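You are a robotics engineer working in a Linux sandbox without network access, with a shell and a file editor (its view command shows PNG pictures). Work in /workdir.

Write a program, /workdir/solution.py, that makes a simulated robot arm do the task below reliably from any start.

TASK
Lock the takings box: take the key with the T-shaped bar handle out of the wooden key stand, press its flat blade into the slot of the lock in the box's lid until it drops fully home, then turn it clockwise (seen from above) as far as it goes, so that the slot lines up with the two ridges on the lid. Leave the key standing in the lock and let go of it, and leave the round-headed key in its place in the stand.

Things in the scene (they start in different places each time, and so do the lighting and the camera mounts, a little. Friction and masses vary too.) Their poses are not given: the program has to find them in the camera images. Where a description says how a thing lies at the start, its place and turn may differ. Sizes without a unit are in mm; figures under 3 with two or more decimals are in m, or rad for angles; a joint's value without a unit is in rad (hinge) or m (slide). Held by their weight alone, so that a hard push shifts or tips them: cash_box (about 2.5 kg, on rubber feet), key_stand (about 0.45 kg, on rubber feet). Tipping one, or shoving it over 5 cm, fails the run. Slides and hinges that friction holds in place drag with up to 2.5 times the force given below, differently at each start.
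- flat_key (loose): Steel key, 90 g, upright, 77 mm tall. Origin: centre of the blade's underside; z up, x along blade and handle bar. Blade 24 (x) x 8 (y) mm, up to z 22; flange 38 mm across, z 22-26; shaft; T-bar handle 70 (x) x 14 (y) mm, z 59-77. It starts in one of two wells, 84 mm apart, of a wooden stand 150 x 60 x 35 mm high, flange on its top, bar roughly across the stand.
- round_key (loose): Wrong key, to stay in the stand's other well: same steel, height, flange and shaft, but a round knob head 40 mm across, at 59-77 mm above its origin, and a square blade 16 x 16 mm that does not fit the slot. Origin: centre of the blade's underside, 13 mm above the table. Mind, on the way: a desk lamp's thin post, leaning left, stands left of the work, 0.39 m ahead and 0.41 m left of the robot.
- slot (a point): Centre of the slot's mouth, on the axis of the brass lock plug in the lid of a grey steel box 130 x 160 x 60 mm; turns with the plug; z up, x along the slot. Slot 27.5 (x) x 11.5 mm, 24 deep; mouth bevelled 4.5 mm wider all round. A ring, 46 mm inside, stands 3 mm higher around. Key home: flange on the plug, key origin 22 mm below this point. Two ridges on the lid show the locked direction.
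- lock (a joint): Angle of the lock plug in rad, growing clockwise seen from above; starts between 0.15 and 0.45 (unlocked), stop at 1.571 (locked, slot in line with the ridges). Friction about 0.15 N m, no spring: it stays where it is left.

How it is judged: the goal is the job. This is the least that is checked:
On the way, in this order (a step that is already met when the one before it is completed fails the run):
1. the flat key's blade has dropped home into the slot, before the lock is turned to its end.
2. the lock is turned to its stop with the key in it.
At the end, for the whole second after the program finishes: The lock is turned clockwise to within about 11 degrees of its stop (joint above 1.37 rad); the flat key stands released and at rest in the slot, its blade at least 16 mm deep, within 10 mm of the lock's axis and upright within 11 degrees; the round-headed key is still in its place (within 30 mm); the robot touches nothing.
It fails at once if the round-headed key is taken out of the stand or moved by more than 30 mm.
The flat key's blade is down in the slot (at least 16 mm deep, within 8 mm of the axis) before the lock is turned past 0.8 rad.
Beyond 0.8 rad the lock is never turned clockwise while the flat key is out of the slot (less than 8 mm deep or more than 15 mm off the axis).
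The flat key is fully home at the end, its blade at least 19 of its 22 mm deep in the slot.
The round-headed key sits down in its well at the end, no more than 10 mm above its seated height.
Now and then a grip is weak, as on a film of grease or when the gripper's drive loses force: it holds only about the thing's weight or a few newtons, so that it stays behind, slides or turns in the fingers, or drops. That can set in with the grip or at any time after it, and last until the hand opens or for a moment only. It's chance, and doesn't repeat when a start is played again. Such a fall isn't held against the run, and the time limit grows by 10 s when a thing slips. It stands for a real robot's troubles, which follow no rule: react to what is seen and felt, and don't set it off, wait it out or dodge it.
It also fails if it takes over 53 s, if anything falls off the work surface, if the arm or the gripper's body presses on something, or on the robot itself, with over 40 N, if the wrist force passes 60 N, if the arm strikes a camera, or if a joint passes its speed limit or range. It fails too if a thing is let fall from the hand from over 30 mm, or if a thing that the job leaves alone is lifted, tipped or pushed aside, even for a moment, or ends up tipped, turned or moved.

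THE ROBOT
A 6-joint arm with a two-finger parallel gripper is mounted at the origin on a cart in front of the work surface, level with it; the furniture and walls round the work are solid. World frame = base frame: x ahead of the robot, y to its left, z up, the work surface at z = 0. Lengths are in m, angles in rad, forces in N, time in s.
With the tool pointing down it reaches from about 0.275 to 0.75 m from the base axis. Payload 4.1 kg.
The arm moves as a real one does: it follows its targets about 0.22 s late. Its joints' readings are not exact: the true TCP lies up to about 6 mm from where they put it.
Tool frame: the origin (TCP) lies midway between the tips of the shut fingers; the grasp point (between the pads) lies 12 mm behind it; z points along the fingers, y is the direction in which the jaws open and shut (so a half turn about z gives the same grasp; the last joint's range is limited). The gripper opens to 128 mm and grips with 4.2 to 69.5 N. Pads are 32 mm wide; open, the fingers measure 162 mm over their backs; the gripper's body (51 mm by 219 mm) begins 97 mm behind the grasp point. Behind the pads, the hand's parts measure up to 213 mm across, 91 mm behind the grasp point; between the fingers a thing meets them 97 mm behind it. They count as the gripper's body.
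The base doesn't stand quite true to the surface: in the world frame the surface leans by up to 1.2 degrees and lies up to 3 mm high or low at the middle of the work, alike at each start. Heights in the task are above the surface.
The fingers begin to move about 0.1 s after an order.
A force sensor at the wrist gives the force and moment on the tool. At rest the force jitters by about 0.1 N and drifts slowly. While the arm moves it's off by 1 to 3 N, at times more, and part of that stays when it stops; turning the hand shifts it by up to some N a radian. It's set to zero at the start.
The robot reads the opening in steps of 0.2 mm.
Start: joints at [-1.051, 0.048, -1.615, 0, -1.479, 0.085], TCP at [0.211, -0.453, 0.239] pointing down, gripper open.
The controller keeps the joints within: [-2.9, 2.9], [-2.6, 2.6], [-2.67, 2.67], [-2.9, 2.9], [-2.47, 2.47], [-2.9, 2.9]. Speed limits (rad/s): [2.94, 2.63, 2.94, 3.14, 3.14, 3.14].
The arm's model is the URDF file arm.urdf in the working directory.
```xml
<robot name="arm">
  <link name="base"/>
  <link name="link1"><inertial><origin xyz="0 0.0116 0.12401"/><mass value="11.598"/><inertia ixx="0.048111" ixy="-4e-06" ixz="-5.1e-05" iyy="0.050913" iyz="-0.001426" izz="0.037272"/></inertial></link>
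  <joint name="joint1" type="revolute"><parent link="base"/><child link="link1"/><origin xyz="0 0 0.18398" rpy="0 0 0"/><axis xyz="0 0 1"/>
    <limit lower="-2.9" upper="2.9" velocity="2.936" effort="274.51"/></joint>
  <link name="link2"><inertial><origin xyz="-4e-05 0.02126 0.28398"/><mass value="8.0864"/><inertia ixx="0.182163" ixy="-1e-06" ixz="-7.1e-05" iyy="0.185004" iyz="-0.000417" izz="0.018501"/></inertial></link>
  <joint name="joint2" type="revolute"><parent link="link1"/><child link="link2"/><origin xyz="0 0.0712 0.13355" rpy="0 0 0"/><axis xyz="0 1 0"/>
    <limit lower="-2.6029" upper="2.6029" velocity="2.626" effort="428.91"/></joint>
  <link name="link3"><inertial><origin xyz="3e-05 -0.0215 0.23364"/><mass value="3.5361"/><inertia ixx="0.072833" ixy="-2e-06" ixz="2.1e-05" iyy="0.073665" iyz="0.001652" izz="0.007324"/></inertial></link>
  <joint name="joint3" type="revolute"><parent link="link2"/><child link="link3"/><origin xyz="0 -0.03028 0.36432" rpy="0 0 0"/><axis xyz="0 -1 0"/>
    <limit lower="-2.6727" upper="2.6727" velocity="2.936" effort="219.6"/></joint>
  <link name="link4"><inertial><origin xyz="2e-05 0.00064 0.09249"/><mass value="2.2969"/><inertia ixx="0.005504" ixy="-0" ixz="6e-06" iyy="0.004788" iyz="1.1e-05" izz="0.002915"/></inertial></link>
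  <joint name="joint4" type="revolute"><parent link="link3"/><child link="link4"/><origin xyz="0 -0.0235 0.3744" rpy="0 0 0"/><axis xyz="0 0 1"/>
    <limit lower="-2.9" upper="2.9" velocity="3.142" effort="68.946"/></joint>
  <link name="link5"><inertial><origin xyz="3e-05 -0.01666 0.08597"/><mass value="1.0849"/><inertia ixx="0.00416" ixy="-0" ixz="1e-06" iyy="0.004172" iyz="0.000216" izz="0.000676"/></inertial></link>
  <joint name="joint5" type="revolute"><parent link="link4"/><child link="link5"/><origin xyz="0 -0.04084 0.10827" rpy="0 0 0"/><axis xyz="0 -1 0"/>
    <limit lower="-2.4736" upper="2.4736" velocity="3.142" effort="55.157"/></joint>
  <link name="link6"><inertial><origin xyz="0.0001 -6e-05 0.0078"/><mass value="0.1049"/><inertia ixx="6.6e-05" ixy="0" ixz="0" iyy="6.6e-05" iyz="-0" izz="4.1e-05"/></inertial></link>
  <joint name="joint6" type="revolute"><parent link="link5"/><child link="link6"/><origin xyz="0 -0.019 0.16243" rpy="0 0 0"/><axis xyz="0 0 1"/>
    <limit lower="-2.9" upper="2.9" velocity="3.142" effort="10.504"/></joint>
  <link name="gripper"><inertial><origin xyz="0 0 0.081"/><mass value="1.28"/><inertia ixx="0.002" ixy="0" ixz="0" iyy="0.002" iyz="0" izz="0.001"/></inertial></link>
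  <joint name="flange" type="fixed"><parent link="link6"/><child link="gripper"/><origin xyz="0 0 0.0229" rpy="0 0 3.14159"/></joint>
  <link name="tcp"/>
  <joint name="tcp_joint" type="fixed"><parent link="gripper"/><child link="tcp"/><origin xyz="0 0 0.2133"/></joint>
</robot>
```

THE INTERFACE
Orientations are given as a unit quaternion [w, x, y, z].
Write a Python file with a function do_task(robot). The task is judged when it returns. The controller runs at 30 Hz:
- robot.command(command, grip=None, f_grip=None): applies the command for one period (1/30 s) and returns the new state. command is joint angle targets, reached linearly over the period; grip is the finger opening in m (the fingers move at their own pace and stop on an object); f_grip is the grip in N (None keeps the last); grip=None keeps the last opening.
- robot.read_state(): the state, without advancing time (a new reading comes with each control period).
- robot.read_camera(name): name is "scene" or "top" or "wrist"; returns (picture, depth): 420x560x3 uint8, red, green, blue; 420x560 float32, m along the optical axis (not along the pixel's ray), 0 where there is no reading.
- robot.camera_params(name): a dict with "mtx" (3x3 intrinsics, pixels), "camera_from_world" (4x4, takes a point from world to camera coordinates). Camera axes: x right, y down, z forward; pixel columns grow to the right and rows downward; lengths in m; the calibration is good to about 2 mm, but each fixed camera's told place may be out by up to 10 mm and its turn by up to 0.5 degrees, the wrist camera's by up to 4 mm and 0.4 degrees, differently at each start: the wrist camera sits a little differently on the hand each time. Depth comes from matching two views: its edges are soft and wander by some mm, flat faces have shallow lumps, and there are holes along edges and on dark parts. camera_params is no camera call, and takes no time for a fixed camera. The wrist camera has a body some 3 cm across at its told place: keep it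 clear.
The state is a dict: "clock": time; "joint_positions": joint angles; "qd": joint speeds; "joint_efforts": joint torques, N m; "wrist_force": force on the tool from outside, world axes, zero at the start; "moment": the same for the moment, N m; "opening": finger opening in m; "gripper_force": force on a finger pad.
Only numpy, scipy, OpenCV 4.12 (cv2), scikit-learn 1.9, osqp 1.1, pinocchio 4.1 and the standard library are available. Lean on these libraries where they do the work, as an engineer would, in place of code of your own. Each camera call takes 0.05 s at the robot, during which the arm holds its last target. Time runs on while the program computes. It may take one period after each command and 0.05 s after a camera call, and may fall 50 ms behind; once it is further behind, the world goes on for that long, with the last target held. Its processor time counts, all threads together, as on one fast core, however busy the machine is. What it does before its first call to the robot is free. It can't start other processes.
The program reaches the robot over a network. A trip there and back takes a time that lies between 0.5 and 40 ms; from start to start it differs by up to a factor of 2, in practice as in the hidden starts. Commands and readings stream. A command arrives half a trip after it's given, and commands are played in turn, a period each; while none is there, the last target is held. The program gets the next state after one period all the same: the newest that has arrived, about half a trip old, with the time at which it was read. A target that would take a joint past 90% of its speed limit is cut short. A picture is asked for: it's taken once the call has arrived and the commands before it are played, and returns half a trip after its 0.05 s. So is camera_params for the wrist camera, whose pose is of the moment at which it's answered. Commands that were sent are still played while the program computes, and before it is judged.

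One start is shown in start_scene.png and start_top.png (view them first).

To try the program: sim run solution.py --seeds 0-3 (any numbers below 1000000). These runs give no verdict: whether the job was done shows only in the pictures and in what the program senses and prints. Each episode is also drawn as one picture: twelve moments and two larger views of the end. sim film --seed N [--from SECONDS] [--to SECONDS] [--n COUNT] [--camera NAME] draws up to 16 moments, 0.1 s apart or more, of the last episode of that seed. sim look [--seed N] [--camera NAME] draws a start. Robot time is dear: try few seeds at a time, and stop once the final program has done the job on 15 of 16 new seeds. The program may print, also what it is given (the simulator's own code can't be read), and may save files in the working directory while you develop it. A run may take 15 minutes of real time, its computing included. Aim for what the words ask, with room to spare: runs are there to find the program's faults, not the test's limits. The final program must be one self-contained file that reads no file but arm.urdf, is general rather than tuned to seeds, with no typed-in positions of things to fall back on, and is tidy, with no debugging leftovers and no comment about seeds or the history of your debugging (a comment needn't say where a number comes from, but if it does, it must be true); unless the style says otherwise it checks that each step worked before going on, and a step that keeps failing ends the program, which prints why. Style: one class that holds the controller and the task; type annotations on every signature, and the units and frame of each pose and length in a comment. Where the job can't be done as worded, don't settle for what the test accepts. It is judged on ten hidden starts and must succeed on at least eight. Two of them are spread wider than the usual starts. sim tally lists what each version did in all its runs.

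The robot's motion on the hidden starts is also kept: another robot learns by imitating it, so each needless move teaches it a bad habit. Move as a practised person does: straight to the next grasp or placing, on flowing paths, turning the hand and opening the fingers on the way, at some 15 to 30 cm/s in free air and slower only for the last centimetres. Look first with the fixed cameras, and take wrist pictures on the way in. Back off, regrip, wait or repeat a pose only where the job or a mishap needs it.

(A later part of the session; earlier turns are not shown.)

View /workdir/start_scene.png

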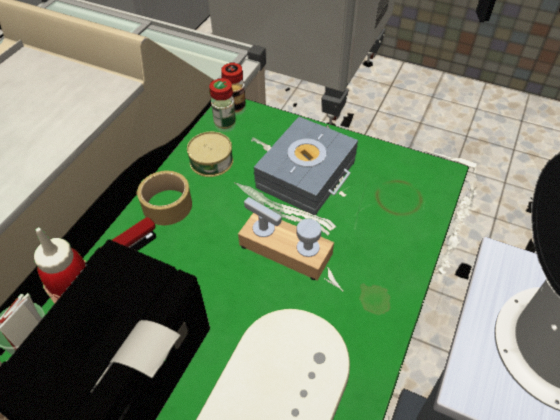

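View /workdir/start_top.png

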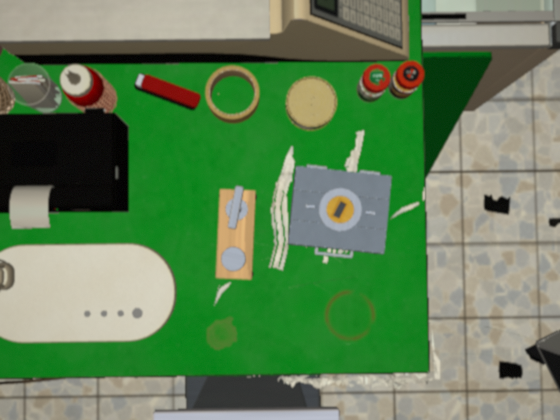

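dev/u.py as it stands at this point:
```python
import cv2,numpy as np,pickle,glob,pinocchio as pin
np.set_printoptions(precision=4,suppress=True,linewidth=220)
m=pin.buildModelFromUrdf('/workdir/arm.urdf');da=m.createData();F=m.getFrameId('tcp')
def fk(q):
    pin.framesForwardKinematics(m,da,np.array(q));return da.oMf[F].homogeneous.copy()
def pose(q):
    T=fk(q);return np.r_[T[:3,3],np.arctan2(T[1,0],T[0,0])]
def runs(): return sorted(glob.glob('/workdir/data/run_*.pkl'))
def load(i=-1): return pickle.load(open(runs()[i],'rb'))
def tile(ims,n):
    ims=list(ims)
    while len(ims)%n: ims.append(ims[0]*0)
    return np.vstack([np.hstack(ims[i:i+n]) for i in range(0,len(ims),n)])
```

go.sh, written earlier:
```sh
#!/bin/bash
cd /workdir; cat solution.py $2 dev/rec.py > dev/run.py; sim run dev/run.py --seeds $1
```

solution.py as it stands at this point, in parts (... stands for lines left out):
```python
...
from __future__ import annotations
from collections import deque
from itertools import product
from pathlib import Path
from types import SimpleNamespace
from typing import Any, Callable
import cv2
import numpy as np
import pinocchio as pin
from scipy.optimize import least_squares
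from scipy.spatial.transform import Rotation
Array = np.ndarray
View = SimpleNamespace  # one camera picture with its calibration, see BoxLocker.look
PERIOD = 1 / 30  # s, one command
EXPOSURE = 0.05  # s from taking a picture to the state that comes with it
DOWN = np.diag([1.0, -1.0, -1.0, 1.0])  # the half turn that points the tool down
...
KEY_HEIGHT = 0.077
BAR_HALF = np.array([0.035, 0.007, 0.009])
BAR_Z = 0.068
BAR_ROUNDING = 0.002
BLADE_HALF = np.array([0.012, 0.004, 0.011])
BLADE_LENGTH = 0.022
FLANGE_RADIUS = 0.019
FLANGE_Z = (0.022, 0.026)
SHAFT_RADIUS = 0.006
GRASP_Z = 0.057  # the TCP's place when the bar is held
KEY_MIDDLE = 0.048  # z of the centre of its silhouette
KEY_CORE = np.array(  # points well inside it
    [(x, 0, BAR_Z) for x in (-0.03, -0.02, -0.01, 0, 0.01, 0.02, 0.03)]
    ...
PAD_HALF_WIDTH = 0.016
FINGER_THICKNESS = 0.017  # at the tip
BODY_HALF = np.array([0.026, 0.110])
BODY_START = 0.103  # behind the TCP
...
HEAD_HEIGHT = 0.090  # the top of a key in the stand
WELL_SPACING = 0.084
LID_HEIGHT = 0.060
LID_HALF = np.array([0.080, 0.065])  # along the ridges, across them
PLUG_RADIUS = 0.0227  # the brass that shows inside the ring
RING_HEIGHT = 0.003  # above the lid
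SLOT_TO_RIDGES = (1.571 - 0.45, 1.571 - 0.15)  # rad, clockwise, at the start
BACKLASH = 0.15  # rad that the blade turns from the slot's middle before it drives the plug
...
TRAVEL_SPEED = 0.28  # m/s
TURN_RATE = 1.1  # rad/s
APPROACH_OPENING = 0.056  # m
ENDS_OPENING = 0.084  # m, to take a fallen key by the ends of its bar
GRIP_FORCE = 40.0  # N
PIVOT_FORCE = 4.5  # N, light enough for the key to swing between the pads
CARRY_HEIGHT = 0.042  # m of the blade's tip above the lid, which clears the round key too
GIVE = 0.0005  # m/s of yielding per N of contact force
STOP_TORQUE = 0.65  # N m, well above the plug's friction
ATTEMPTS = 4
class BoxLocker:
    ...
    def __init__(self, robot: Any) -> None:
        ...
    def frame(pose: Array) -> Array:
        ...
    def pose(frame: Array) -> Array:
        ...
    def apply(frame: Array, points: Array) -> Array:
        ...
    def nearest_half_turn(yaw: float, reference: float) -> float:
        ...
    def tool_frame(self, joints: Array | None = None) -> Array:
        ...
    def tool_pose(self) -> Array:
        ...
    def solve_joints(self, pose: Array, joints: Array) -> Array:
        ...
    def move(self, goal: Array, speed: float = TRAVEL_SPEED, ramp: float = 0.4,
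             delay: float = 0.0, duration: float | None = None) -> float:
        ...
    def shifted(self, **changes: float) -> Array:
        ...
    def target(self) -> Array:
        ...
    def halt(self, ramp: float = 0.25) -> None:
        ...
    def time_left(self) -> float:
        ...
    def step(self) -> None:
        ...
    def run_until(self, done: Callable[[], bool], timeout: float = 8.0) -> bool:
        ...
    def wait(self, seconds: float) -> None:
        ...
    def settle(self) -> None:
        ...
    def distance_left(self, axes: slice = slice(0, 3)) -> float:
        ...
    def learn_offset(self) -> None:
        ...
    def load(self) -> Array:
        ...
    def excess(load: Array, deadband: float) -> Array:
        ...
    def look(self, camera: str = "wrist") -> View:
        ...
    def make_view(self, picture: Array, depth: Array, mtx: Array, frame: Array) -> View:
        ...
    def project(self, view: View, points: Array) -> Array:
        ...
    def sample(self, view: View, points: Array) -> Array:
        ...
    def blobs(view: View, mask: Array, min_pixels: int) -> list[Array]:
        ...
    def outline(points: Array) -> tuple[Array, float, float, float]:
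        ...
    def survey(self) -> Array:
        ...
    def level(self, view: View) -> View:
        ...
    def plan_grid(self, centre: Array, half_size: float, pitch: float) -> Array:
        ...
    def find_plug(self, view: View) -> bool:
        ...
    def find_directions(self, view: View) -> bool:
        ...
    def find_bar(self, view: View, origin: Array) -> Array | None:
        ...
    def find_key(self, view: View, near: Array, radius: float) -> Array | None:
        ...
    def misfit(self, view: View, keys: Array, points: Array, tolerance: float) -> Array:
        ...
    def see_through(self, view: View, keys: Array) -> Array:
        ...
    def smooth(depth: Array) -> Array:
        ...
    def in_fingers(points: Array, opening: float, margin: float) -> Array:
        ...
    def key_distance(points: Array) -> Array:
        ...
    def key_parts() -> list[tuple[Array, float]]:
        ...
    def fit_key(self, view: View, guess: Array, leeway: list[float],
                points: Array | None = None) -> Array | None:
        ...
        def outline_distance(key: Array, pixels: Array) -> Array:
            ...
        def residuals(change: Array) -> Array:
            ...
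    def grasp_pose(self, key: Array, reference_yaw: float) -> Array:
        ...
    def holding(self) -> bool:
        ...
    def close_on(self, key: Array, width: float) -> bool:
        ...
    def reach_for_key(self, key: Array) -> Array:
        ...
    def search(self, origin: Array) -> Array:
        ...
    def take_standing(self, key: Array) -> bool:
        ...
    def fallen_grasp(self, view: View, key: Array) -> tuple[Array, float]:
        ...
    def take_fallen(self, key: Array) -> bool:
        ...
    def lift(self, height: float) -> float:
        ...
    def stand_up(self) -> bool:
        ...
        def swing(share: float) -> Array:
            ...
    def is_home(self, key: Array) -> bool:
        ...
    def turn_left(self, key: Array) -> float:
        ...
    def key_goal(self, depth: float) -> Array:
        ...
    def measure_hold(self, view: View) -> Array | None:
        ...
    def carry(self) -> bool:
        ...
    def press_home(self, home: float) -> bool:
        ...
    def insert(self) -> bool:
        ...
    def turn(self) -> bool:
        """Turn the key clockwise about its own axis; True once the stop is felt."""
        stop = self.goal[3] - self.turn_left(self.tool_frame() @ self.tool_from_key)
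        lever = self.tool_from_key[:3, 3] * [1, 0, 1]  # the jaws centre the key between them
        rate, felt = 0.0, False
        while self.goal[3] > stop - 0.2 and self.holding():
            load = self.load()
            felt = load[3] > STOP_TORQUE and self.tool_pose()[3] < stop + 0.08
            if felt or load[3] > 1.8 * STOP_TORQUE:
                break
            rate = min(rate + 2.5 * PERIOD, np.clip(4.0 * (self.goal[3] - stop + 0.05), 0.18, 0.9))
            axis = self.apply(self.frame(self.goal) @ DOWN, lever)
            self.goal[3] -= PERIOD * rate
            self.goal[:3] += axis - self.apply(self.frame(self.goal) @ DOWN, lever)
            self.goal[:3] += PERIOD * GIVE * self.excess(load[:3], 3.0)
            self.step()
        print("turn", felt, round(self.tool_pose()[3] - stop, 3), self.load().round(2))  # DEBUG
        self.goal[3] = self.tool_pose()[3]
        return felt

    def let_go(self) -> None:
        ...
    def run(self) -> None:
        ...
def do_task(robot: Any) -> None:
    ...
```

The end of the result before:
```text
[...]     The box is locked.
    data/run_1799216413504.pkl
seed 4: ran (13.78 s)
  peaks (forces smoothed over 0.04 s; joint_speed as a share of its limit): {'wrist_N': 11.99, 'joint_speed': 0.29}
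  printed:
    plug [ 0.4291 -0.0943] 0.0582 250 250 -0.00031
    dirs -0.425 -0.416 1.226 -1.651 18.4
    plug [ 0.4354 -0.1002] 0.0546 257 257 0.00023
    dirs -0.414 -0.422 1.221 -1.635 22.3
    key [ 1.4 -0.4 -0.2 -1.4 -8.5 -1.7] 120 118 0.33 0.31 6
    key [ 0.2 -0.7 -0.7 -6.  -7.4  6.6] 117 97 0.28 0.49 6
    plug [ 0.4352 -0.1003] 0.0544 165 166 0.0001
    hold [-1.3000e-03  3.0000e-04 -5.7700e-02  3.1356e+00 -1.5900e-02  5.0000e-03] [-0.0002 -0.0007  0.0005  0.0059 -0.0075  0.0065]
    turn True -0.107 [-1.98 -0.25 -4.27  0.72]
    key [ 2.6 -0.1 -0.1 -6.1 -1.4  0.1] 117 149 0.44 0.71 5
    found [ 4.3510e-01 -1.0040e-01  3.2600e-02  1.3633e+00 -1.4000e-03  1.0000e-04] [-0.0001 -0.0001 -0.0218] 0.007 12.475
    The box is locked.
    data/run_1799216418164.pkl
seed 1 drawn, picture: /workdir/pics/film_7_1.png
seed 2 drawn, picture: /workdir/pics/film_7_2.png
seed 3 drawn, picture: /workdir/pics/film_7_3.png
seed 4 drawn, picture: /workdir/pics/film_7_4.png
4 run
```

```bash
cd /workdir; cat > dev/tr.py <<'E'
import sys
from u import *
L=pickle.load(open(sys.argv[1],'rb'));a,b=float(sys.argv[2]),float(sys.argv[3]);n=int(sys.argv[4]) if len(sys.argv)>4 else 1
pp=None
for i,e in enumerate(L):
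    if e[0]=='cmd':
        s=e[4];p=pose(s['joint_positions']);t=s['clock']
        if pp is not None and a<t<b and i%n==0: print('%.2f'%t,(p*1000).round(1),'v=%.3f'%(np.linalg.norm(p[:3]-pp[:3])/max(t-tt,1e-3)),s['wrist_force'].round(1),'Mz %.2f'%s['moment'][2],'o %.1f f %.1f'%(s['opening']*1000,s['gripper_force']),'g %.0f'%(e[2]*1000))
        pp,tt=p,t
    if e[0]=='cam' and a<e[4]['clock']<b: print('cam',e[4]['clock'])
E
python dev/tr.py data/run_1799216440619.pkl 3.9 8.2 2; python dev/tr.py data/run_1799216440619.pkl 13.9 15.5 2;  python dev/tr.py data/run_1799216418164.pkl 5.9 12.5 2
```

View /workdir/pics/film_7_1.png

```text
3.95 [509.5  82.7  71.2 656. ] v=0.018 [-0.2  9.4 -0.8] Mz 0.15 o 55.9 f 0.0 g 0
4.02 [509.9  82.8  70.6 656.4] v=0.009 [ 0.1  9.7 -0. ] Mz 0.14 o 55.2 f 0.0 g 0
4.08 [510.3  82.9  70.5 656.5] v=0.004 [0.2 9.6 0.3] Mz 0.15 o 45.9 f 0.0 g 0
4.15 [510.5  82.9  70.4 656.6] v=0.003 [0.3 9.6 0.3] Mz 0.15 o 33.1 f 0.0 g 0
4.22 [510.5  82.9  70.1 656.6] v=0.004 [1.5 7.5 1.8] Mz 0.14 o 19.3 f 0.8 g 0
4.28 [510.3  82.9  69.8 656.5] v=0.007 [ 0.5  9.9 -0.7] Mz 0.15 o 14.2 f 39.6 g 0
4.35 [510.2  82.8  69.4 656.5] v=0.004 [0.8 9.1 3.6] Mz 0.15 o 14.2 f 39.6 g 0
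4.42 [510.2  82.8  69.3 656.4] v=0.001 [1.2 8.6 5.4] Mz 0.14 o 14.2 f 39.6 g 0
4.48 [510.   82.7  69.3 656.4] v=0.004 [ 0.7 10.   0.6] Mz 0.15 o 15.1 f 6.9 g 0
4.55 [508.9  82.5  69.8 656.4] v=0.024 [ 1.3  9.5 -0.3] Mz 0.15 o 15.7 f 2.1 g 0
4.62 [507.6  82.2  72.4 656.5] v=0.052 [ 0.7  9.3 -0.7] Mz 0.13 o 15.3 f 1.8 g 0
4.68 [507.2  82.   78.1 656.5] v=0.100 [ 0.7  8.7 -1.5] Mz 0.15 o 14.0 f 1.9 g 0
4.75 [507.7  82.   87.3 656.5] v=0.149 [ 0.7  9.8 -0.4] Mz 0.14 o 14.0 f 1.9 g 0
4.82 [508.7  82.1  99.  656.5] v=0.184 [ 0.1  9.6 -0.6] Mz 0.15 o 4.7 f 0.0 g 56
4.88 [509.7  82.1 111.9 656.5] v=0.196 [0.5 9.2 0.4] Mz 0.15 o 1.1 f 0.0 g 56
4.95 [510.4  81.7 124.7 655.6] v=0.189 [-0.8  8.6  0.1] Mz 0.15 o 5.5 f 0.0 g 56
5.02 [511.   81.  136.2 653.6] v=0.167 [-0.2  8.6  1.8] Mz 0.14 o 17.2 f 0.0 g 56
5.08 [511.5  80.1 145.5 651.1] v=0.128 [-0.4 10.2  1.2] Mz 0.15 o 30.6 f 0.0 g 56
5.15 [511.6  79.2 151.3 649.3] v=0.075 [0.6 9.2 1.7] Mz 0.16 o 44.6 f 0.0 g 56
5.22 [510.8  78.5 153.8 648.2] v=0.031 [0.5 9.9 0.8] Mz 0.15 o 53.1 f 0.0 g 56
5.28 [509.5  77.9 154.1 647.5] v=0.021 [ 0.1  9.4 -0. ] Mz 0.15 o 55.4 f 0.0 g 56
5.35 [508.5  77.6 154.  647.2] v=0.014 [0.2 9.2 0.2] Mz 0.16 o 55.8 f 0.0 g 56
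5.42 [508.1  77.4 154.1 647. ] v=0.005 [ 0.3  9.5 -0.1] Mz 0.15 o 55.9 f 0.0 g 56
5.48 [508.   77.3 154.3 647. ] v=0.005 [0.2 9.7 0.2] Mz 0.15 o 55.9 f 0.0 g 56
5.55 [508.3  77.4 154.7 646.9] v=0.007 [0.6 9.5 0.4] Mz 0.14 o 55.9 f 0.0 g 56
5.62 [508.5  77.4 155.  646.9] v=0.004 [0.2 9.7 0.2] Mz 0.15 o 55.9 f 0.0 g 56
5.68 [508.6  77.4 155.1 646.9] v=0.003 [0.2 9.6 0.1] Mz 0.14 o 55.9 f 0.0 g 56
5.75 [508.6  77.3 155.2 646.9] v=0.002 [0.3 9.8 0.1] Mz 0.14 o 55.9 f 0.0 g 56
5.82 [508.6  77.3 155.4 646.8] v=0.002 [0.1 9.5 0.1] Mz 0.16 o 55.9 f 0.0 g 56
cam 5.925
5.96 [508.7  77.3 155.7 646.8] v=0.003 [0.  9.5 0.1] Mz 0.14 o 55.9 f 0.0 g 56
6.03 [508.8  77.3 155.9 646.8] v=0.003 [0.1 9.5 0.1] Mz 0.15 o 55.9 f 0.0 g 56
6.09 [508.9  77.3 155.9 646.8] v=0.001 [0.1 9.6 0.2] Mz 0.15 o 55.9 f 0.0 g 56
6.16 [508.9  77.3 155.9 646.8] v=0.000 [0.3 9.5 0.2] Mz 0.15 o 55.9 f 0.0 g 56
6.22 [508.9  77.3 156.  646.8] v=0.001 [0.1 9.7 0.2] Mz 0.14 o 55.9 f 0.0 g 56
6.29 [508.9  77.4 156.1 646.9] v=0.002 [0.2 9.5 0.1] Mz 0.15 o 55.9 f 0.0 g 56
6.36 [508.9  77.7 156.3 647.6] v=0.008 [ 0.1  9.6 -0. ] Mz 0.14 o 55.9 f 0.0 g 56
6.42 [508.5  78.4 156.4 649.5] v=0.015 [0.6 9.8 0.5] Mz 0.17 o 55.9 f 0.0 g 56
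6.49 [507.8  79.3 156.3 652.2] v=0.019 [ 0.4  9.2 -0.2] Mz 0.15 o 55.9 f 0.0 g 56
6.56 [506.9  80.3 156.  655. ] v=0.021 [0.2 9.8 0.4] Mz 0.15 o 55.9 f 0.0 g 56
6.62 [506.5  81.4 155.1 657.7] v=0.023 [0.6 9.7 0.3] Mz 0.14 o 55.9 f 0.0 g 56
6.69 [506.5  82.3 153.4 659.8] v=0.033 [-0.3  9.1  1.4] Mz 0.15 o 55.9 f 0.0 g 56
6.76 [506.6  83.1 150.2 661.5] v=0.055 [0.4 9.4 1.1] Mz 0.15 o 55.9 f 0.0 g 56
6.83 [506.5  83.5 145.1 662.5] v=0.085 [-0.   9.9 -0.3] Mz 0.16 o 55.9 f 0.0 g 56
6.89 [506.2  83.8 138.4 663.2] v=0.107 [0.5 8.9 0.1] Mz 0.16 o 55.9 f 0.0 g 56
6.96 [505.7  83.8 130.5 663.5] v=0.121 [-1.3 10.4  0.6] Mz 0.15 o 55.9 f 0.0 g 56
7.03 [505.3  83.9 122.2 663.6] v=0.124 [-0.   9.4  0.3] Mz 0.14 o 55.9 f 0.0 g 56
7.09 [505.2  84.  114.1 663.7] v=0.120 [-0.   9.9 -0. ] Mz 0.16 o 55.9 f 0.0 g 56
7.16 [505.3  84.1 106.3 663.8] v=0.117 [-0.5 11.1  0.1] Mz 0.16 o 55.9 f 0.0 g 56
7.22 [505.6  84.3  98.7 663.9] v=0.114 [-0.1  8.9 -1. ] Mz 0.13 o 55.9 f 0.0 g 56
7.29 [505.7  84.5  91.3 664. ] v=0.110 [ 0.3  8.3 -0.4] Mz 0.16 o 55.9 f 0.0 g 56
7.36 [505.7  84.5  84.4 664.2] v=0.100 [-1.1  9.4  0.4] Mz 0.15 o 55.9 f 0.0 g 56
7.42 [505.4  84.7  78.5 664.1] v=0.083 [ 0.   9.5 -0.3] Mz 0.15 o 55.9 f 0.0 g 56
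7.49 [505.3  84.8  74.3 663.9] v=0.058 [0.2 9.3 0.1] Mz 0.15 o 55.9 f 0.0 g 56
7.56 [505.4  85.   71.7 664. ] v=0.032 [-0.1  9.4 -0.5] Mz 0.15 o 55.9 f 0.0 g 56
7.62 [505.8  85.1  70.6 663.9] v=0.014 [-0.1  9.7 -0.3] Mz 0.15 o 55.9 f 0.0 g 56
7.69 [506.4  85.3  70.4 663.9] v=0.010 [0.3 9.3 0.2] Mz 0.15 o 55.9 f 0.0 g 0
7.76 [506.7  85.4  70.3 664. ] v=0.004 [0.5 9.2 0.6] Mz 0.14 o 55.2 f 0.0 g 0
7.83 [506.8  85.4  70.2 663.9] v=0.002 [0.3 9.8 0.6] Mz 0.15 o 45.9 f 0.0 g 0
7.89 [506.8  85.4  70.1 663.9] v=0.003 [0.4 9.5 0.3] Mz 0.15 o 33.1 f 0.0 g 0
7.96 [506.7  85.4  69.9 663.8] v=0.003 [2.2 6.9 2. ] Mz 0.14 o 19.3 f 0.9 g 0
8.03 [506.7  85.5  69.7 663.9] v=0.003 [1.3 9.7 0.2] Mz 0.13 o 14.4 f 39.6 g 0
8.09 [506.7  85.4  69.5 663.9] v=0.002 [1.6 9.3 0.7] Mz 0.14 o 14.4 f 39.6 g 0
8.16 [506.6  85.4  69.4 663.9] v=0.001 [2.1 9.2 2.5] Mz 0.14 o 14.4 f 39.6 g 0
13.96 [  514.6  -207.     89.3 -1261. ] v=0.005 [ 2.2  1.6 -1. ] Mz 0.33 o 14.2 f 39.9 g 0
14.03 [  514.7  -207.     89.3 -1316.8] v=0.002 [ 2.   0.3 -0.8] Mz 0.34 o 14.2 f 39.9 g 0
14.09 [  514.9  -206.9    89.3 -1366.3] v=0.003 [2.1 0.7 0.4] Mz 0.34 o 14.2 f 39.9 g 0
14.16 [  515.   -206.9    89.3 -1408.3] v=0.002 [1.9 0.8 1.3] Mz 0.32 o 14.2 f 39.9 g 0
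14.22 [  515.1  -206.9    89.3 -1442.6] v=0.001 [1.2 0.3 1.5] Mz 0.31 o 14.2 f 39.9 g 0
14.29 [  515.2  -206.9    89.3 -1470. ] v=0.001 [1.2 0.6 0.7] Mz 0.31 o 14.2 f 39.9 g 0
14.36 [  515.3  -206.9    89.3 -1491.9] v=0.001 [0.9 0.1 0.3] Mz 0.30 o 14.2 f 39.9 g 0
14.43 [  515.2  -206.9    89.3 -1510.3] v=0.001 [ 2.1  0.4 -0.8] Mz 0.30 o 14.2 f 39.9 g 0
14.49 [  515.1  -207.     89.4 -1526. ] v=0.002 [ 2.8  1.1 -2. ] Mz 0.31 o 14.2 f 39.9 g 0
14.56 [  515.1  -207.     89.4 -1540.1] v=0.001 [ 2.8  1.2 -2.3] Mz 0.31 o 14.2 f 39.9 g 0
14.62 [  515.2  -207.     89.4 -1553.2] v=0.002 [ 3.1  1.  -1.6] Mz 0.31 o 14.2 f 39.9 g 0
14.69 [  515.2  -207.     89.4 -1565.8] v=0.002 [ 2.9  0.5 -1.6] Mz 0.30 o 14.2 f 39.9 g 0
14.76 [  515.2  -207.     89.4 -1577.9] v=0.001 [ 2.9  0.7 -1.6] Mz 0.40 o 14.2 f 40.0 g 0
14.82 [  515.3  -207.     89.4 -1589.7] v=0.002 [ 2.5  0.1 -1.3] Mz 0.55 o 14.2 f 40.0 g 0
14.89 [  515.3  -207.     89.4 -1601.4] v=0.001 [ 2.4 -0.1 -0.9] Mz 0.66 o 14.4 f 40.2 g 0
14.96 [  515.2  -207.     89.4 -1613.7] v=0.003 [ 2.1  0.1 -1.3] Mz 0.76 o 14.4 f 40.4 g 0
15.03 [  515.3  -207.     89.4 -1625.2] v=0.001 [ 2.2 -0.5 -1.1] Mz 0.86 o 14.6 f 40.5 g 56
15.09 [  515.2  -207.     89.4 -1629.2] v=0.003 [-0.8 -1.2  1.3] Mz 0.14 o 15.3 f 5.6 g 56
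15.16 [  514.1  -206.9    89.3 -1627.2] v=0.012 [-3.3 -1.3  0.2] Mz -0.04 o 24.6 f 0.0 g 56
15.22 [  514.1  -206.9    89.3 -1622.5] v=0.000 [-2.9 -1.2 -0.3] Mz -0.04 o 37.4 f 0.0 g 56
15.29 [  514.1  -206.9    89.3 -1619.1] v=0.000 [-2.9 -1.  -0.2] Mz -0.04 o 50.1 f 0.0 g 56
15.36 [  514.1  -206.9    89.3 -1616.8] v=0.001 [-2.7 -1.2 -0.2] Mz -0.04 o 54.6 f 0.0 g 56
15.43 [  514.   -206.9    89.4 -1615.4] v=0.005 [-2.4 -1.5 -0. ] Mz -0.03 o 55.6 f 0.0 g 56
15.49 [  513.4  -206.7    90.6 -1614.5] v=0.027 [-2.8 -1.3 -0.6] Mz -0.04 o 55.9 f 0.0 g 56
5.94 [ 454.4  -49.6  152.  -353.8] v=0.258 [ 2.9 -2.9 -1.7] Mz 0.03 o 14.4 f 40.0 g 0
6.01 [ 448.4  -64.3  151.7 -370.9] v=0.231 [ 2.6 -3.9 -0.7] Mz 0.02 o 14.4 f 40.0 g 0
6.08 [ 443.2  -76.8  151.1 -385.6] v=0.194 [ 2.5 -2.1 -0.5] Mz 0.02 o 14.4 f 40.0 g 0
6.14 [ 439.1  -86.8  150.3 -397.5] v=0.150 [ 2.7 -2.3 -2. ] Mz 0.02 o 14.4 f 40.0 g 0
6.21 [ 436.4  -93.9  149.  -405.9] v=0.105 [ 2.8 -1.8 -0.6] Mz 0.03 o 14.4 f 40.0 g 0
cam 6.275
6.34 [ 434.5 -100.3  144.7 -412.3] v=0.045 [ 2.1 -2.3 -0.9] Mz 0.02 o 14.4 f 40.0 g 0
6.41 [ 434.  -101.1  142.3 -412.5] v=0.038 [ 3.2 -2.  -0.8] Mz 0.03 o 14.4 f 40.0 g 0
6.47 [ 434.2 -101.5  139.7 -412. ] v=0.042 [ 2.5 -2.4 -1. ] Mz 0.02 o 14.4 f 40.0 g 0
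6.54 [ 434.4 -101.7  136.5 -411. ] v=0.050 [ 3.6 -1.3 -0.6] Mz 0.02 o 14.4 f 40.0 g 0
6.61 [ 434.3 -102.   132.7 -410.1] v=0.059 [ 2.8 -1.7 -0.7] Mz 0.02 o 14.4 f 40.0 g 0
6.67 [ 433.9 -102.3  128.7 -409.3] v=0.060 [ 2.9 -2.1 -0.8] Mz 0.02 o 14.4 f 40.0 g 0
6.74 [ 433.3 -102.6  124.7 -409. ] v=0.058 [ 2.3 -1.2 -0.9] Mz 0.03 o 14.4 f 40.0 g 0
6.81 [ 433.1 -102.8  121.2 -408.8] v=0.050 [ 1.9 -1.2 -1.5] Mz 0.03 o 14.4 f 40.0 g 0
6.88 [ 433.2 -102.9  118.2 -408.7] v=0.043 [ 2.9 -1.5 -1.3] Mz 0.03 o 14.4 f 40.0 g 0
6.94 [ 433.4 -103.   115.8 -408.6] v=0.036 [ 3.2 -1.3 -0.3] Mz 0.03 o 14.4 f 40.0 g 0
7.01 [ 433.7 -103.1  113.7 -408.6] v=0.030 [ 3.3 -1.8 -0.8] Mz 0.04 o 14.4 f 40.0 g 0
7.08 [ 433.8 -103.1  112.  -408.5] v=0.025 [ 2.4 -2.  -0.7] Mz 0.03 o 14.4 f 40.0 g 0
7.14 [ 433.9 -103.1  110.4 -408.5] v=0.022 [ 3.  -1.9 -1. ] Mz 0.03 o 14.4 f 40.0 g 0
7.21 [ 434.  -103.1  109.  -408.6] v=0.021 [ 2.9 -2.1 -0.7] Mz 0.02 o 14.4 f 40.0 g 0
7.28 [ 434.  -103.1  107.6 -408.6] v=0.022 [ 2.9 -1.7 -0.4] Mz 0.02 o 14.4 f 40.0 g 0
7.34 [ 434.  -103.1  106.1 -408.6] v=0.023 [ 3.2 -1.5 -0.5] Mz 0.02 o 14.4 f 40.0 g 0
7.41 [ 434.  -103.1  104.6 -408.7] v=0.023 [ 2.9 -1.6 -1. ] Mz 0.03 o 14.4 f 40.0 g 0
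7.47 [ 434.  -103.1  103.1 -408.8] v=0.022 [ 2.7 -1.4 -0.5] Mz 0.01 o 14.4 f 40.0 g 0
7.54 [ 433.9 -103.1  101.6 -408.8] v=0.022 [ 2.9 -1.7 -0.7] Mz 0.03 o 14.4 f 40.0 g 0
7.61 [ 434.  -103.1  100.2 -408.9] v=0.021 [ 2.7 -1.6 -0.5] Mz 0.01 o 14.4 f 40.0 g 0
7.67 [ 434.  -103.1   98.7 -409. ] v=0.022 [ 3.  -1.4 -0.6] Mz 0.02 o 14.4 f 40.0 g 0
7.74 [ 433.9 -103.1   97.3 -409.1] v=0.022 [ 2.9 -1.9 -0.8] Mz 0.01 o 14.4 f 40.0 g 0
7.81 [ 433.9 -103.1   95.8 -409.1] v=0.022 [ 3.3 -1.9 -1.3] Mz 0.02 o 14.4 f 40.0 g 0
7.88 [ 433.9 -103.1   94.5 -409.2] v=0.020 [ 3.6 -1.5 -0.7] Mz 0.02 o 14.4 f 40.0 g 0
7.94 [ 433.9 -103.1   93.2 -409.2] v=0.018 [ 2.8 -1.  -0.9] Mz 0.03 o 14.4 f 40.0 g 0
8.01 [ 433.9 -103.1   92.2 -409.3] v=0.015 [ 2.8 -1.3 -0.8] Mz 0.02 o 14.4 f 40.0 g 0
8.07 [ 433.9 -103.    91.3 -409.1] v=0.012 [ 2.7 -1.8 -1.2] Mz 0.02 o 14.4 f 40.0 g 0
8.14 [ 434.  -102.9   90.6 -409. ] v=0.010 [ 2.8 -1.9 -0.7] Mz 0.03 o 14.4 f 40.0 g 0
8.21 [ 434.1 -102.8   90.  -408.9] v=0.008 [ 3.1 -1.7 -0.9] Mz 0.02 o 14.4 f 40.0 g 0
8.28 [ 434.1 -102.8   89.5 -408.7] v=0.007 [ 2.9 -1.3 -0.8] Mz 0.02 o 14.4 f 40.0 g 0
8.34 [ 434.2 -102.8   89.1 -408.7] v=0.007 [ 2.6 -1.4 -0.8] Mz 0.02 o 14.4 f 40.0 g 0
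8.41 [ 434.2 -102.7   88.5 -408.7] v=0.008 [ 2.4 -1.5 -0.8] Mz 0.02 o 14.4 f 40.0 g 0
8.47 [ 434.2 -102.7   88.1 -408.7] v=0.007 [ 2.6 -1.4 -0.8] Mz 0.03 o 14.4 f 40.0 g 0
8.54 [ 434.4 -102.7   87.7 -408.6] v=0.007 [ 2.6 -2.6  6.2] Mz 0.00 o 14.4 f 40.0 g 0
8.61 [ 434.6 -102.8   87.6 -408.6] v=0.003 [ 1.3 -3.7 10.8] Mz 0.03 o 14.4 f 40.0 g 0
8.68 [ 434.6 -102.8   87.6 -408.6] v=0.001 [ 1.1 -3.8 12. ] Mz 0.04 o 14.4 f 40.0 g 0
8.74 [ 434.6 -102.8   87.6 -412.9] v=0.001 [ 1.8 -2.5 10.6] Mz 0.05 o 14.4 f 40.0 g 0
8.81 [ 434.7 -102.8   87.7 -423.5] v=0.001 [ 2.8 -2.1  5.9] Mz 0.02 o 14.4 f 40.0 g 0
8.88 [ 434.4 -102.7   87.7 -442.3] v=0.004 [ 2.6 -2.   1. ] Mz 0.02 o 14.4 f 40.0 g 0
8.94 [ 434.1 -102.5   87.8 -470.4] v=0.005 [ 3.2 -1.4 -1.2] Mz 0.03 o 14.4 f 40.0 g 0
9.01 [ 434.1 -102.2   87.9 -508.3] v=0.005 [ 2.3 -1.8 -1. ] Mz 0.02 o 14.4 f 40.0 g 0
9.07 [ 433.9 -102.4   88.1 -553.9] v=0.006 [ 1.1 -3.2 -0.1] Mz 0.03 o 14.4 f 40.0 g 0
9.14 [ 433.8 -102.6   88.2 -604.8] v=0.002 [ 1.4 -3.8 -1.3] Mz 0.18 o 14.4 f 40.0 g 0
9.21 [ 433.7 -102.6   88.2 -659.8] v=0.001 [ 0.8 -2.9 -2.1] Mz 0.18 o 14.4 f 40.0 g 0
9.28 [ 433.7 -102.6   88.2 -716.9] v=0.001 [ 1.5 -3.9 -3. ] Mz 0.16 o 14.4 f 40.0 g 0
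9.34 [ 433.6 -102.6   88.3 -775.2] v=0.002 [ 0.6 -3.  -2.9] Mz 0.17 o 14.4 f 40.0 g 0
9.41 [ 433.6 -102.6   88.3 -834.3] v=0.001 [ 0.4 -2.2 -3.6] Mz 0.17 o 14.4 f 40.0 g 0
9.47 [ 433.5 -102.6   88.4 -893.8] v=0.001 [ 1.  -2.4 -3. ] Mz 0.16 o 14.4 f 40.0 g 0
9.54 [ 433.5 -102.6   88.4 -953.4] v=0.001 [ 0.  -2.7 -2.4] Mz 0.17 o 14.4 f 40.0 g 0
9.61 [  433.4  -102.6    88.4 -1013.2] v=0.001 [ 0.6 -3.2 -2.9] Mz 0.16 o 14.4 f 40.0 g 0
9.68 [  433.4  -102.6    88.4 -1073.1] v=0.001 [ 0.4 -2.6 -0.9] Mz 0.15 o 14.4 f 40.0 g 0
9.74 [  433.3  -102.6    88.4 -1133. ] v=0.001 [-0.2 -2.9 -1.4] Mz 0.16 o 14.4 f 40.0 g 0
9.81 [  433.3  -102.7    88.4 -1193. ] v=0.001 [ 0.2 -2.8 -1.9] Mz 0.14 o 14.4 f 40.0 g 0
9.88 [  433.3  -102.7    88.4 -1252.9] v=0.001 [-1.3 -2.5 -1.4] Mz 0.15 o 14.4 f 40.0 g 0
9.94 [  433.3  -102.7    88.4 -1312.9] v=0.000 [-0.3 -2.1 -1.4] Mz 0.16 o 14.4 f 40.0 g 0
10.01 [  433.2  -102.7    88.4 -1372.9] v=0.001 [-1.  -2.  -1.4] Mz 0.14 o 14.4 f 40.0 g 0
10.07 [  433.2  -102.6    88.4 -1432.9] v=0.001 [-1.8 -1.8 -1.8] Mz 0.15 o 14.4 f 40.0 g 0
10.14 [  433.2  -102.7    88.4 -1492.8] v=0.001 [-1.  -0.8 -1.5] Mz 0.17 o 14.4 f 39.9 g 0
10.21 [  433.2  -102.6    88.4 -1551.2] v=0.001 [-0.6  0.7 -1.1] Mz 0.15 o 14.4 f 39.9 g 0
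10.28 [  433.2  -102.6    88.4 -1604.8] v=0.000 [-1.3 -0.5 -1.7] Mz 0.14 o 14.4 f 39.9 g 0
10.34 [  433.1  -102.6    88.4 -1651.4] v=0.000 [-1.4 -0.5 -1.8] Mz 0.14 o 14.4 f 39.9 g 0
10.41 [  433.1  -102.6    88.4 -1690.2] v=0.000 [-2.   0.3 -1.8] Mz 0.15 o 14.4 f 39.9 g 0
10.47 [  433.1  -102.6    88.4 -1721.6] v=0.001 [-1.6  0.1 -1.3] Mz 0.16 o 14.4 f 39.9 g 0
10.54 [  433.1  -102.6    88.4 -1746.6] v=0.001 [-1.8  0.2 -1.1] Mz 0.14 o 14.4 f 39.9 g 0
10.61 [  433.1  -102.6    88.4 -1766.7] v=0.000 [-1.4  0.5 -1.4] Mz 0.15 o 14.4 f 39.9 g 0
10.68 [  433.   -102.6    88.4 -1783.9] v=0.001 [-1.3  0.8 -2.3] Mz 0.15 o 14.4 f 39.9 g 0
10.74 [  433.   -102.5    88.5 -1798.9] v=0.002 [-1.3  0.6 -3.5] Mz 0.16 o 14.4 f 39.9 g 0
10.81 [  433.   -102.5    88.6 -1812.6] v=0.002 [-1.2  1.3 -3.7] Mz 0.15 o 14.4 f 40.0 g 0
10.88 [  433.1  -102.5    88.7 -1825.5] v=0.001 [-1.8  2.  -4. ] Mz 0.19 o 14.4 f 40.0 g 0
10.94 [  433.   -102.5    88.8 -1837.8] v=0.001 [-1.5  2.4 -4.3] Mz 0.28 o 14.4 f 40.0 g 0
11.01 [  433.   -102.5    88.8 -1850. ] v=0.001 [-2.1  2.8 -4.2] Mz 0.37 o 14.4 f 40.0 g 0
11.07 [  433.   -102.5    88.8 -1861.9] v=0.001 [-2.3  3.1 -4.4] Mz 0.48 o 14.4 f 40.1 g 0
11.14 [  432.9  -102.6    88.8 -1873.9] v=0.001 [-2.3  2.8 -4.8] Mz 0.61 o 14.6 f 40.2 g 0
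11.21 [  432.9  -102.6    88.8 -1885.8] v=0.001 [-2.9  2.9 -5.1] Mz 0.74 o 14.6 f 40.3 g 0
11.28 [  432.9  -102.5    88.8 -1897.7] v=0.000 [-3.2  3.3 -4.8] Mz 0.86 o 14.7 f 40.5 g 56
11.34 [  433.   -102.5    88.8 -1902. ] v=0.002 [-2.1  3.7 -3.1] Mz 0.14 o 15.5 f 5.1 g 56
11.41 [  433.5  -102.6    89.1 -1900. ] v=0.009 [-0.7  3.7 -0.1] Mz -0.01 o 24.8 f 0.0 g 56
11.47 [  433.9  -102.6    89.3 -1895.3] v=0.005 [-0.3  3.6 -0.1] Mz 0.01 o 37.6 f 0.0 g 56
11.54 [  433.9  -102.7    89.3 -1891.9] v=0.001 [-0.9  3.6 -0.3] Mz -0.01 o 50.3 f 0.0 g 56
11.61 [  433.9  -102.7    89.3 -1889.5] v=0.001 [-0.8  3.3 -0.1] Mz 0.01 o 54.6 f 0.0 g 56
11.68 [  433.7  -102.7    89.6 -1888. ] v=0.008 [-0.   3.2 -0.6] Mz -0.01 o 55.6 f 0.0 g 56
11.74 [  432.8  -102.6    90.9 -1887. ] v=0.029 [-0.6  3.8 -0.7] Mz -0.01 o 55.9 f 0.0 g 56
11.81 [  432.2  -102.5    94.  -1886.3] v=0.056 [-0.4  3.3 -0.4] Mz -0.01 o 55.9 f 0.0 g 56
11.88 [  432.1  -102.5    99.3 -1885.8] v=0.090 [-1.8  2.7  0.1] Mz -0.00 o 55.9 f 0.0 g 56
11.94 [  432.6  -102.6   106.8 -1885.4] v=0.119 [-0.8  2.7  0.9] Mz -0.01 o 55.9 f 0.0 g 56
12.01 [  433.3  -102.9   115.7 -1885.4] v=0.136 [-0.5  2.1  0.6] Mz -0.01 o 55.9 f 0.0 g 56
12.07 [  434.1  -103.4   124.7 -1885.4] v=0.135 [-0.4  3.2  0.2] Mz 0.01 o 55.9 f 0.0 g 56
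12.14 [  434.7  -103.7   132.7 -1885.6] v=0.115 [-0.4  2.8  0.5] Mz 0.01 o 55.9 f 0.0 g 56
12.21 [  434.9  -103.9   138.8 -1885.7] v=0.084 [-1.   3.3  0.6] Mz 0.00 o 55.9 f 0.0 g 56
12.28 [  434.5  -104.    142.7 -1885.7] v=0.049 [-0.2  3.8  0.5] Mz 0.01 o 55.9 f 0.0 g 56
12.34 [  433.8  -104.    144.4 -1885.8] v=0.024 [-0.3  3.3  0.9] Mz -0.00 o 55.9 f 0.0 g 56
12.41 [  432.9  -103.9   144.9 -1885.8] v=0.014 [-0.7  3.2  0. ] Mz -0.00 o 55.9 f 0.0 g 56
cam 12.475
```

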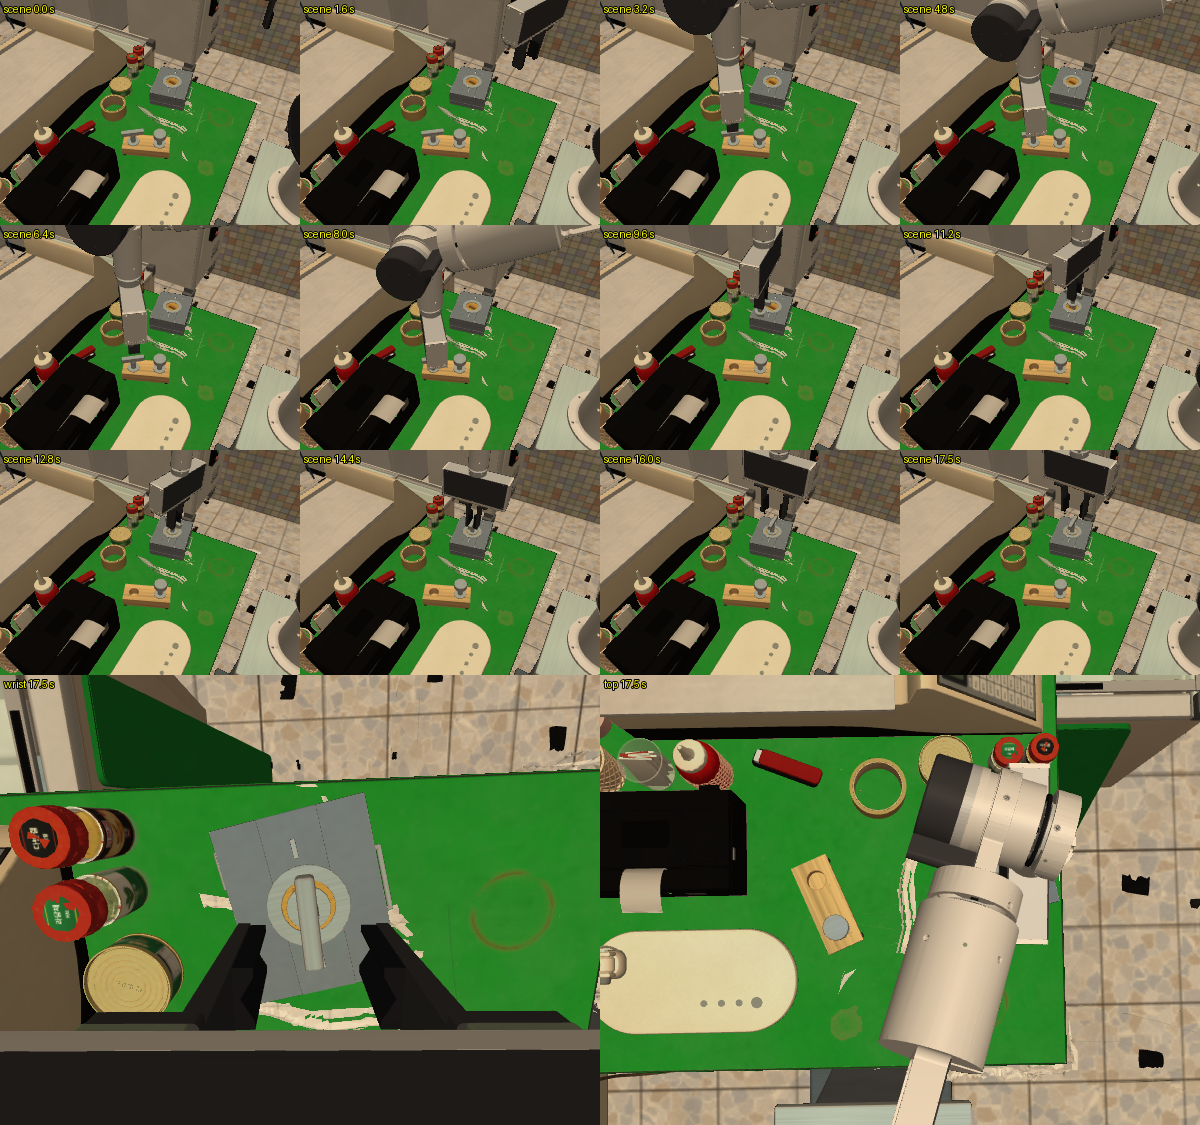

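```bash
cd /workdir; sed -i 's/self.goal\[3\] > stop - 0.2 and/self.goal[3] > stop - 0.3 and/' solution.py
cat > dev/drop.py <<'E'

# ---- development only: let the key go part way through the carry ----
_step=BoxLocker.step; _carry=BoxLocker.carry
_D={'share':None,'n':0,'from':None}
SHARE=None
def _c(self):
    if _D['from'] is None:
        _D['from']=self.goal[:2].copy(); _D['share']=SHARE if SHARE is not None else float(np.random.default_rng(int(abs(self.slot[0])*1e7)).uniform(0.1,0.95)); print('DROP at',round(_D['share'],2))
    return _carry(self)
def _s(self):
    if _D['from'] is not None and _D['n']<6 and np.linalg.norm(self.tool_pose()[:2]-_D['from'])>_D['share']*np.linalg.norm(self.slot[:2]-_D['from'])-0.03:
        _D['n']+=1; g=self.grip; self.grip=0.0165 if g==0 else g; _step(self); self.grip=g
    else: _step(self)
BoxLocker.carry=_c; BoxLocker.step=_s
E
dev/go.sh 5-7 dev/drop.py | grep -v "key \[\|plug\|dirs"
```

```text
seed 5: ran (10.14 s, 0.47 s of it while the program computed)
  peaks (forces smoothed over 0.04 s; joint_speed as a share of its limit): {'wrist_N': 8.42, 'joint_speed': 0.22}
  printed:
    DROP at 0.73
      hyp 2 84 0.6 [ 0.443 -0.15   0.068  3.007 -0.481 -0.409]
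      hyp 2 84 0.56 [ 0.445 -0.152  0.065  2.636 -0.452 -0.164]
      hyp 2 84 inf None
      hyp 2 84 0.61 [ 0.441 -0.157  0.066  2.903 -0.469 -0.097]
      hyp 2 84 0.62 [ 0.442 -0.155  0.065 -3.076 -0.373 -0.321]
      hyp 2 84 0.55 [ 0.445 -0.153  0.064 -3.071 -0.29  -0.357]
    hold [-4.0000e-04  3.0000e-04 -5.7000e-02  3.1416e+00 -5.6000e-03 -5.0000e-03] [-0.0006  0.0011 -0.0002  0.      0.      0.    ]
      hyp 7 81 0.26 [ 0.445 -0.163  0.089 -0.085  0.024  1.933]
      hyp 7 81 inf None
      hyp 7 81 inf None
      hyp 7 81 inf None
      hyp 7 81 inf None
      hyp 7 81 inf None
    found [ 0.445  -0.1629  0.0894 -0.0847  0.0236  1.9332] [ 0.0015 -0.0028  0.0335] 1.721 8.6417
    Trying again: the key slipped on its way home.
    Traceback (most recent call last):
      File "/workdir/dev/run.py", line 937, in do_task
        try: _inner(r)
             ~~~~~~^^^
      File "/workdir/dev/run.py", line 904, in do_task
        BoxLocker(robot).run()
        ~~~~~~~~~~~~~~~~~~~~^^
      File "/workdir/dev/run.py", line 897, in run
        held = self.take_fallen(key) and self.stand_up()
               ~~~~~~~~~~~~~~~~^^^^^
      File "/workdir/dev/run.py", line 680, in take_fallen
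        grasp, width = self.fallen_grasp(self.view, key)
                       ~~~~~~~~~~~~~~~~~^^^^^^^^^^^^^^^^
      File "/workdir/dev/run.py", line 666, in fallen_grasp
        tool = upright @ self.frame(np.array([0, 0, 0, 0, pitch, 0])) @ DOWN
                         ~~~~~~~~~~^^^^^^^^^^^^^^^^^^^^^^^^^^^^^^^^^^
      File "/workdir/dev/run.py", line 116, in frame
        frame[:3, :3] = pin.rpy.rpyToMatrix(pose[5], pose[4], pose[3])
                        ~~~~~~~~~~~~~~~~~~~^^^^^^^^^^^^^^^^^^^^^^^^^^^
    Boost.Python.ArgumentError: Python argument types in
        None.rpyToMatrix(numpy.int64, numpy.int64, numpy.int64)
    did not match C++ signature:
        rpyToMatrix(Eigen::MatrixBase<Eigen::Matrix<double, 3, 1, 0, 3, 1> > rpy)
        rpyToMatrix(double roll, double pitch, double yaw)
    
    data/run_1799216516837.pkl
seed 6: ran (9.69 s, 0.65 s of it while the program computed)
  peaks (forces smoothed over 0.04 s; joint_speed as a share of its limit): {'wrist_N': 9.39, 'joint_speed': 0.29}
  printed:
    DROP at 0.8
      hyp 3 83 0.72 [ 0.537 -0.178  0.077  2.862 -0.13  -0.126]
      hyp 3 83 0.72 [ 0.537 -0.178  0.077  2.867 -0.127 -0.123]
      hyp 3 83 0.13 [ 0.533 -0.178  0.06   2.85  -0.126 -0.141]
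      hyp 3 83 0.15 [ 0.533 -0.18   0.059  2.816 -0.128 -0.144]
      hyp 3 83 0.73 [ 0.539 -0.174  0.078  2.855 -0.137 -0.181]
      hyp 3 83 0.71 [ 0.536 -0.183  0.077  2.806 -0.131 -0.051]
    hold [-4.3000e-03  2.1000e-03 -9.6300e-02  3.1144e+00 -1.3760e-01 -1.3540e-01] [-0.006   0.0131  0.0379  0.046  -0.1212 -0.1463]
      hyp 2 105 0.27 [ 5.850e-01 -7.800e-02  1.000e-03 -1.808e+00 -1.330e-01  1.557e+00]
      hyp 2 105 0.2 [ 0.492 -0.049  0.008  1.242  0.251  1.707]
      hyp 2 105 0.28 [ 5.850e-01 -7.900e-02  1.000e-03  1.300e+00 -2.190e-01 -1.565e+00]
      hyp 2 105 0.32 [ 0.58  -0.088  0.     1.063 -0.227 -1.532]
      hyp 2 105 0.21 [ 0.492 -0.049  0.009  1.251  0.17   1.71 ]
      hyp 2 105 0.37 [ 5.730e-01 -9.700e-02 -1.000e-03 -2.353e+00  1.780e-01  1.489e+00]
      hyp 4 92 0.67 [ 0.408 -0.137 -0.005  0.693 -0.423  1.234]
      hyp 4 92 inf None
      hyp 4 92 0.84 [ 0.41  -0.131  0.011  0.434 -0.863  1.619]
      hyp 4 92 0.7 [ 0.471 -0.198  0.02  -2.101 -0.271  1.806]
      hyp 4 92 0.58 [ 3.970e-01 -1.430e-01  1.000e-03  8.830e-01 -3.470e-01  1.367e+00]
      hyp 4 92 inf None
    found [ 0.4915 -0.049   0.0083  1.2425  0.2505  1.7066] [-0.0453  0.1401 -0.0503] -0.275 8.0
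    Trying again: the key slipped on its way home.
    Traceback (most recent call last):
      File "/workdir/dev/run.py", line 937, in do_task
        try: _inner(r)
             ~~~~~~^^^
      File "/workdir/dev/run.py", line 904, in do_task
        BoxLocker(robot).run()
        ~~~~~~~~~~~~~~~~~~~~^^
      File "/workdir/dev/run.py", line 897, in run
        held = self.take_fallen(key) and self.stand_up()
               ~~~~~~~~~~~~~~~~^^^^^
      File "/workdir/dev/run.py", line 680, in take_fallen
        grasp, width = self.fallen_grasp(self.view, key)
                       ~~~~~~~~~~~~~~~~~^^^^^^^^^^^^^^^^
      File "/workdir/dev/run.py", line 666, in fallen_grasp
        tool = upright @ self.frame(np.array([0, 0, 0, 0, pitch, 0])) @ DOWN
                         ~~~~~~~~~~^^^^^^^^^^^^^^^^^^^^^^^^^^^^^^^^^^
      File "/workdir/dev/run.py", line 116, in frame
        frame[:3, :3] = pin.rpy.rpyToMatrix(pose[5], pose[4], pose[3])
                        ~~~~~~~~~~~~~~~~~~~^^^^^^^^^^^^^^^^^^^^^^^^^^^
    Boost.Python.ArgumentError: Python argument types in
        None.rpyToMatrix(numpy.int64, numpy.int64, numpy.int64)
    did not match C++ signature:
        rpyToMatrix(Eigen::MatrixBase<Eigen::Matrix<double, 3, 1, 0, 3, 1> > rpy)
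        rpyToMatrix(double roll, double pitch, double yaw)
    
    data/run_1799216515596.pkl
seed 7: ran (9.79 s, 0.53 s of it while the program computed)
  peaks (forces smoothed over 0.04 s; joint_speed as a share of its limit): {'wrist_N': 8.09, 'joint_speed': 0.21}
  printed:
    DROP at 0.77
      hyp 2 82 0.62 [ 0.423 -0.166  0.081 -0.34  -0.018  0.242]
      hyp 2 82 0.6 [ 0.424 -0.166  0.081 -0.46  -0.004  0.217]
      hyp 2 82 0.58 [ 0.424 -0.169  0.08  -0.563 -0.003  0.216]
      hyp 2 82 0.74 [ 0.42  -0.175  0.079 -0.496 -0.004  0.046]
      hyp 2 82 0.74 [ 0.42  -0.175  0.079  2.645  0.004 -0.046]
      hyp 2 82 0.74 [ 0.42  -0.175  0.079 -0.496 -0.004  0.046]
    hold [-4.0000e-04 -1.0000e-04 -5.7000e-02  3.1416e+00 -5.4000e-03  2.1000e-03] [-0.0008 -0.0007 -0.0002  0.      0.      0.    ]
      hyp 4 82 0.31 [ 0.413 -0.183  0.082 -0.348  0.075  1.787]
      hyp 4 82 0.5 [ 0.414 -0.181  0.081  2.743 -0.301 -1.708]
      hyp 4 82 0.31 [ 0.41  -0.181  0.082 -0.304 -0.006  1.795]
      hyp 4 82 0.42 [ 0.414 -0.182  0.08  -0.516 -0.207  1.709]
      hyp 4 82 0.5 [ 0.414 -0.178  0.08  -0.315  0.027  1.56 ]
      hyp 4 82 0.44 [ 0.413 -0.185  0.09  -0.353  0.074  1.924]
    found [ 0.4131 -0.1825  0.0817 -0.3476  0.0748  1.7869] [-0.     -0.0006  0.024 ] 1.672 8.2167
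    Trying again: the key slipped on its way home.
    Traceback (most recent call last):
      File "/workdir/dev/run.py", line 937, in do_task
        try: _inner(r)
             ~~~~~~^^^
      File "/workdir/dev/run.py", line 904, in do_task
        BoxLocker(robot).run()
        ~~~~~~~~~~~~~~~~~~~~^^
      File "/workdir/dev/run.py", line 897, in run
        held = self.take_fallen(key) and self.stand_up()
               ~~~~~~~~~~~~~~~~^^^^^
      File "/workdir/dev/run.py", line 680, in take_fallen
        grasp, width = self.fallen_grasp(self.view, key)
                       ~~~~~~~~~~~~~~~~~^^^^^^^^^^^^^^^^
      File "/workdir/dev/run.py", line 666, in fallen_grasp
        tool = upright @ self.frame(np.array([0, 0, 0, 0, pitch, 0])) @ DOWN
                         ~~~~~~~~~~^^^^^^^^^^^^^^^^^^^^^^^^^^^^^^^^^^
      File "/workdir/dev/run.py", line 116, in frame
        frame[:3, :3] = pin.rpy.rpyToMatrix(pose[5], pose[4], pose[3])
                        ~~~~~~~~~~~~~~~~~~~^^^^^^^^^^^^^^^^^^^^^^^^^^^
    Boost.Python.ArgumentError: Python argument types in
        None.rpyToMatrix(numpy.int64, numpy.int64, numpy.int64)
    did not match C++ signature:
        rpyToMatrix(Eigen::MatrixBase<Eigen::Matrix<double, 3, 1, 0, 3, 1> > rpy)
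        rpyToMatrix(double roll, double pitch, double yaw)
    
    data/run_1799216517426.pkl
seed 5 drawn, picture: /workdir/pics/film_10_5.png
seed 6 drawn, picture: /workdir/pics/film_10_6.png
seed 7 drawn, picture: /workdir/pics/film_10_7.png
3 run
```

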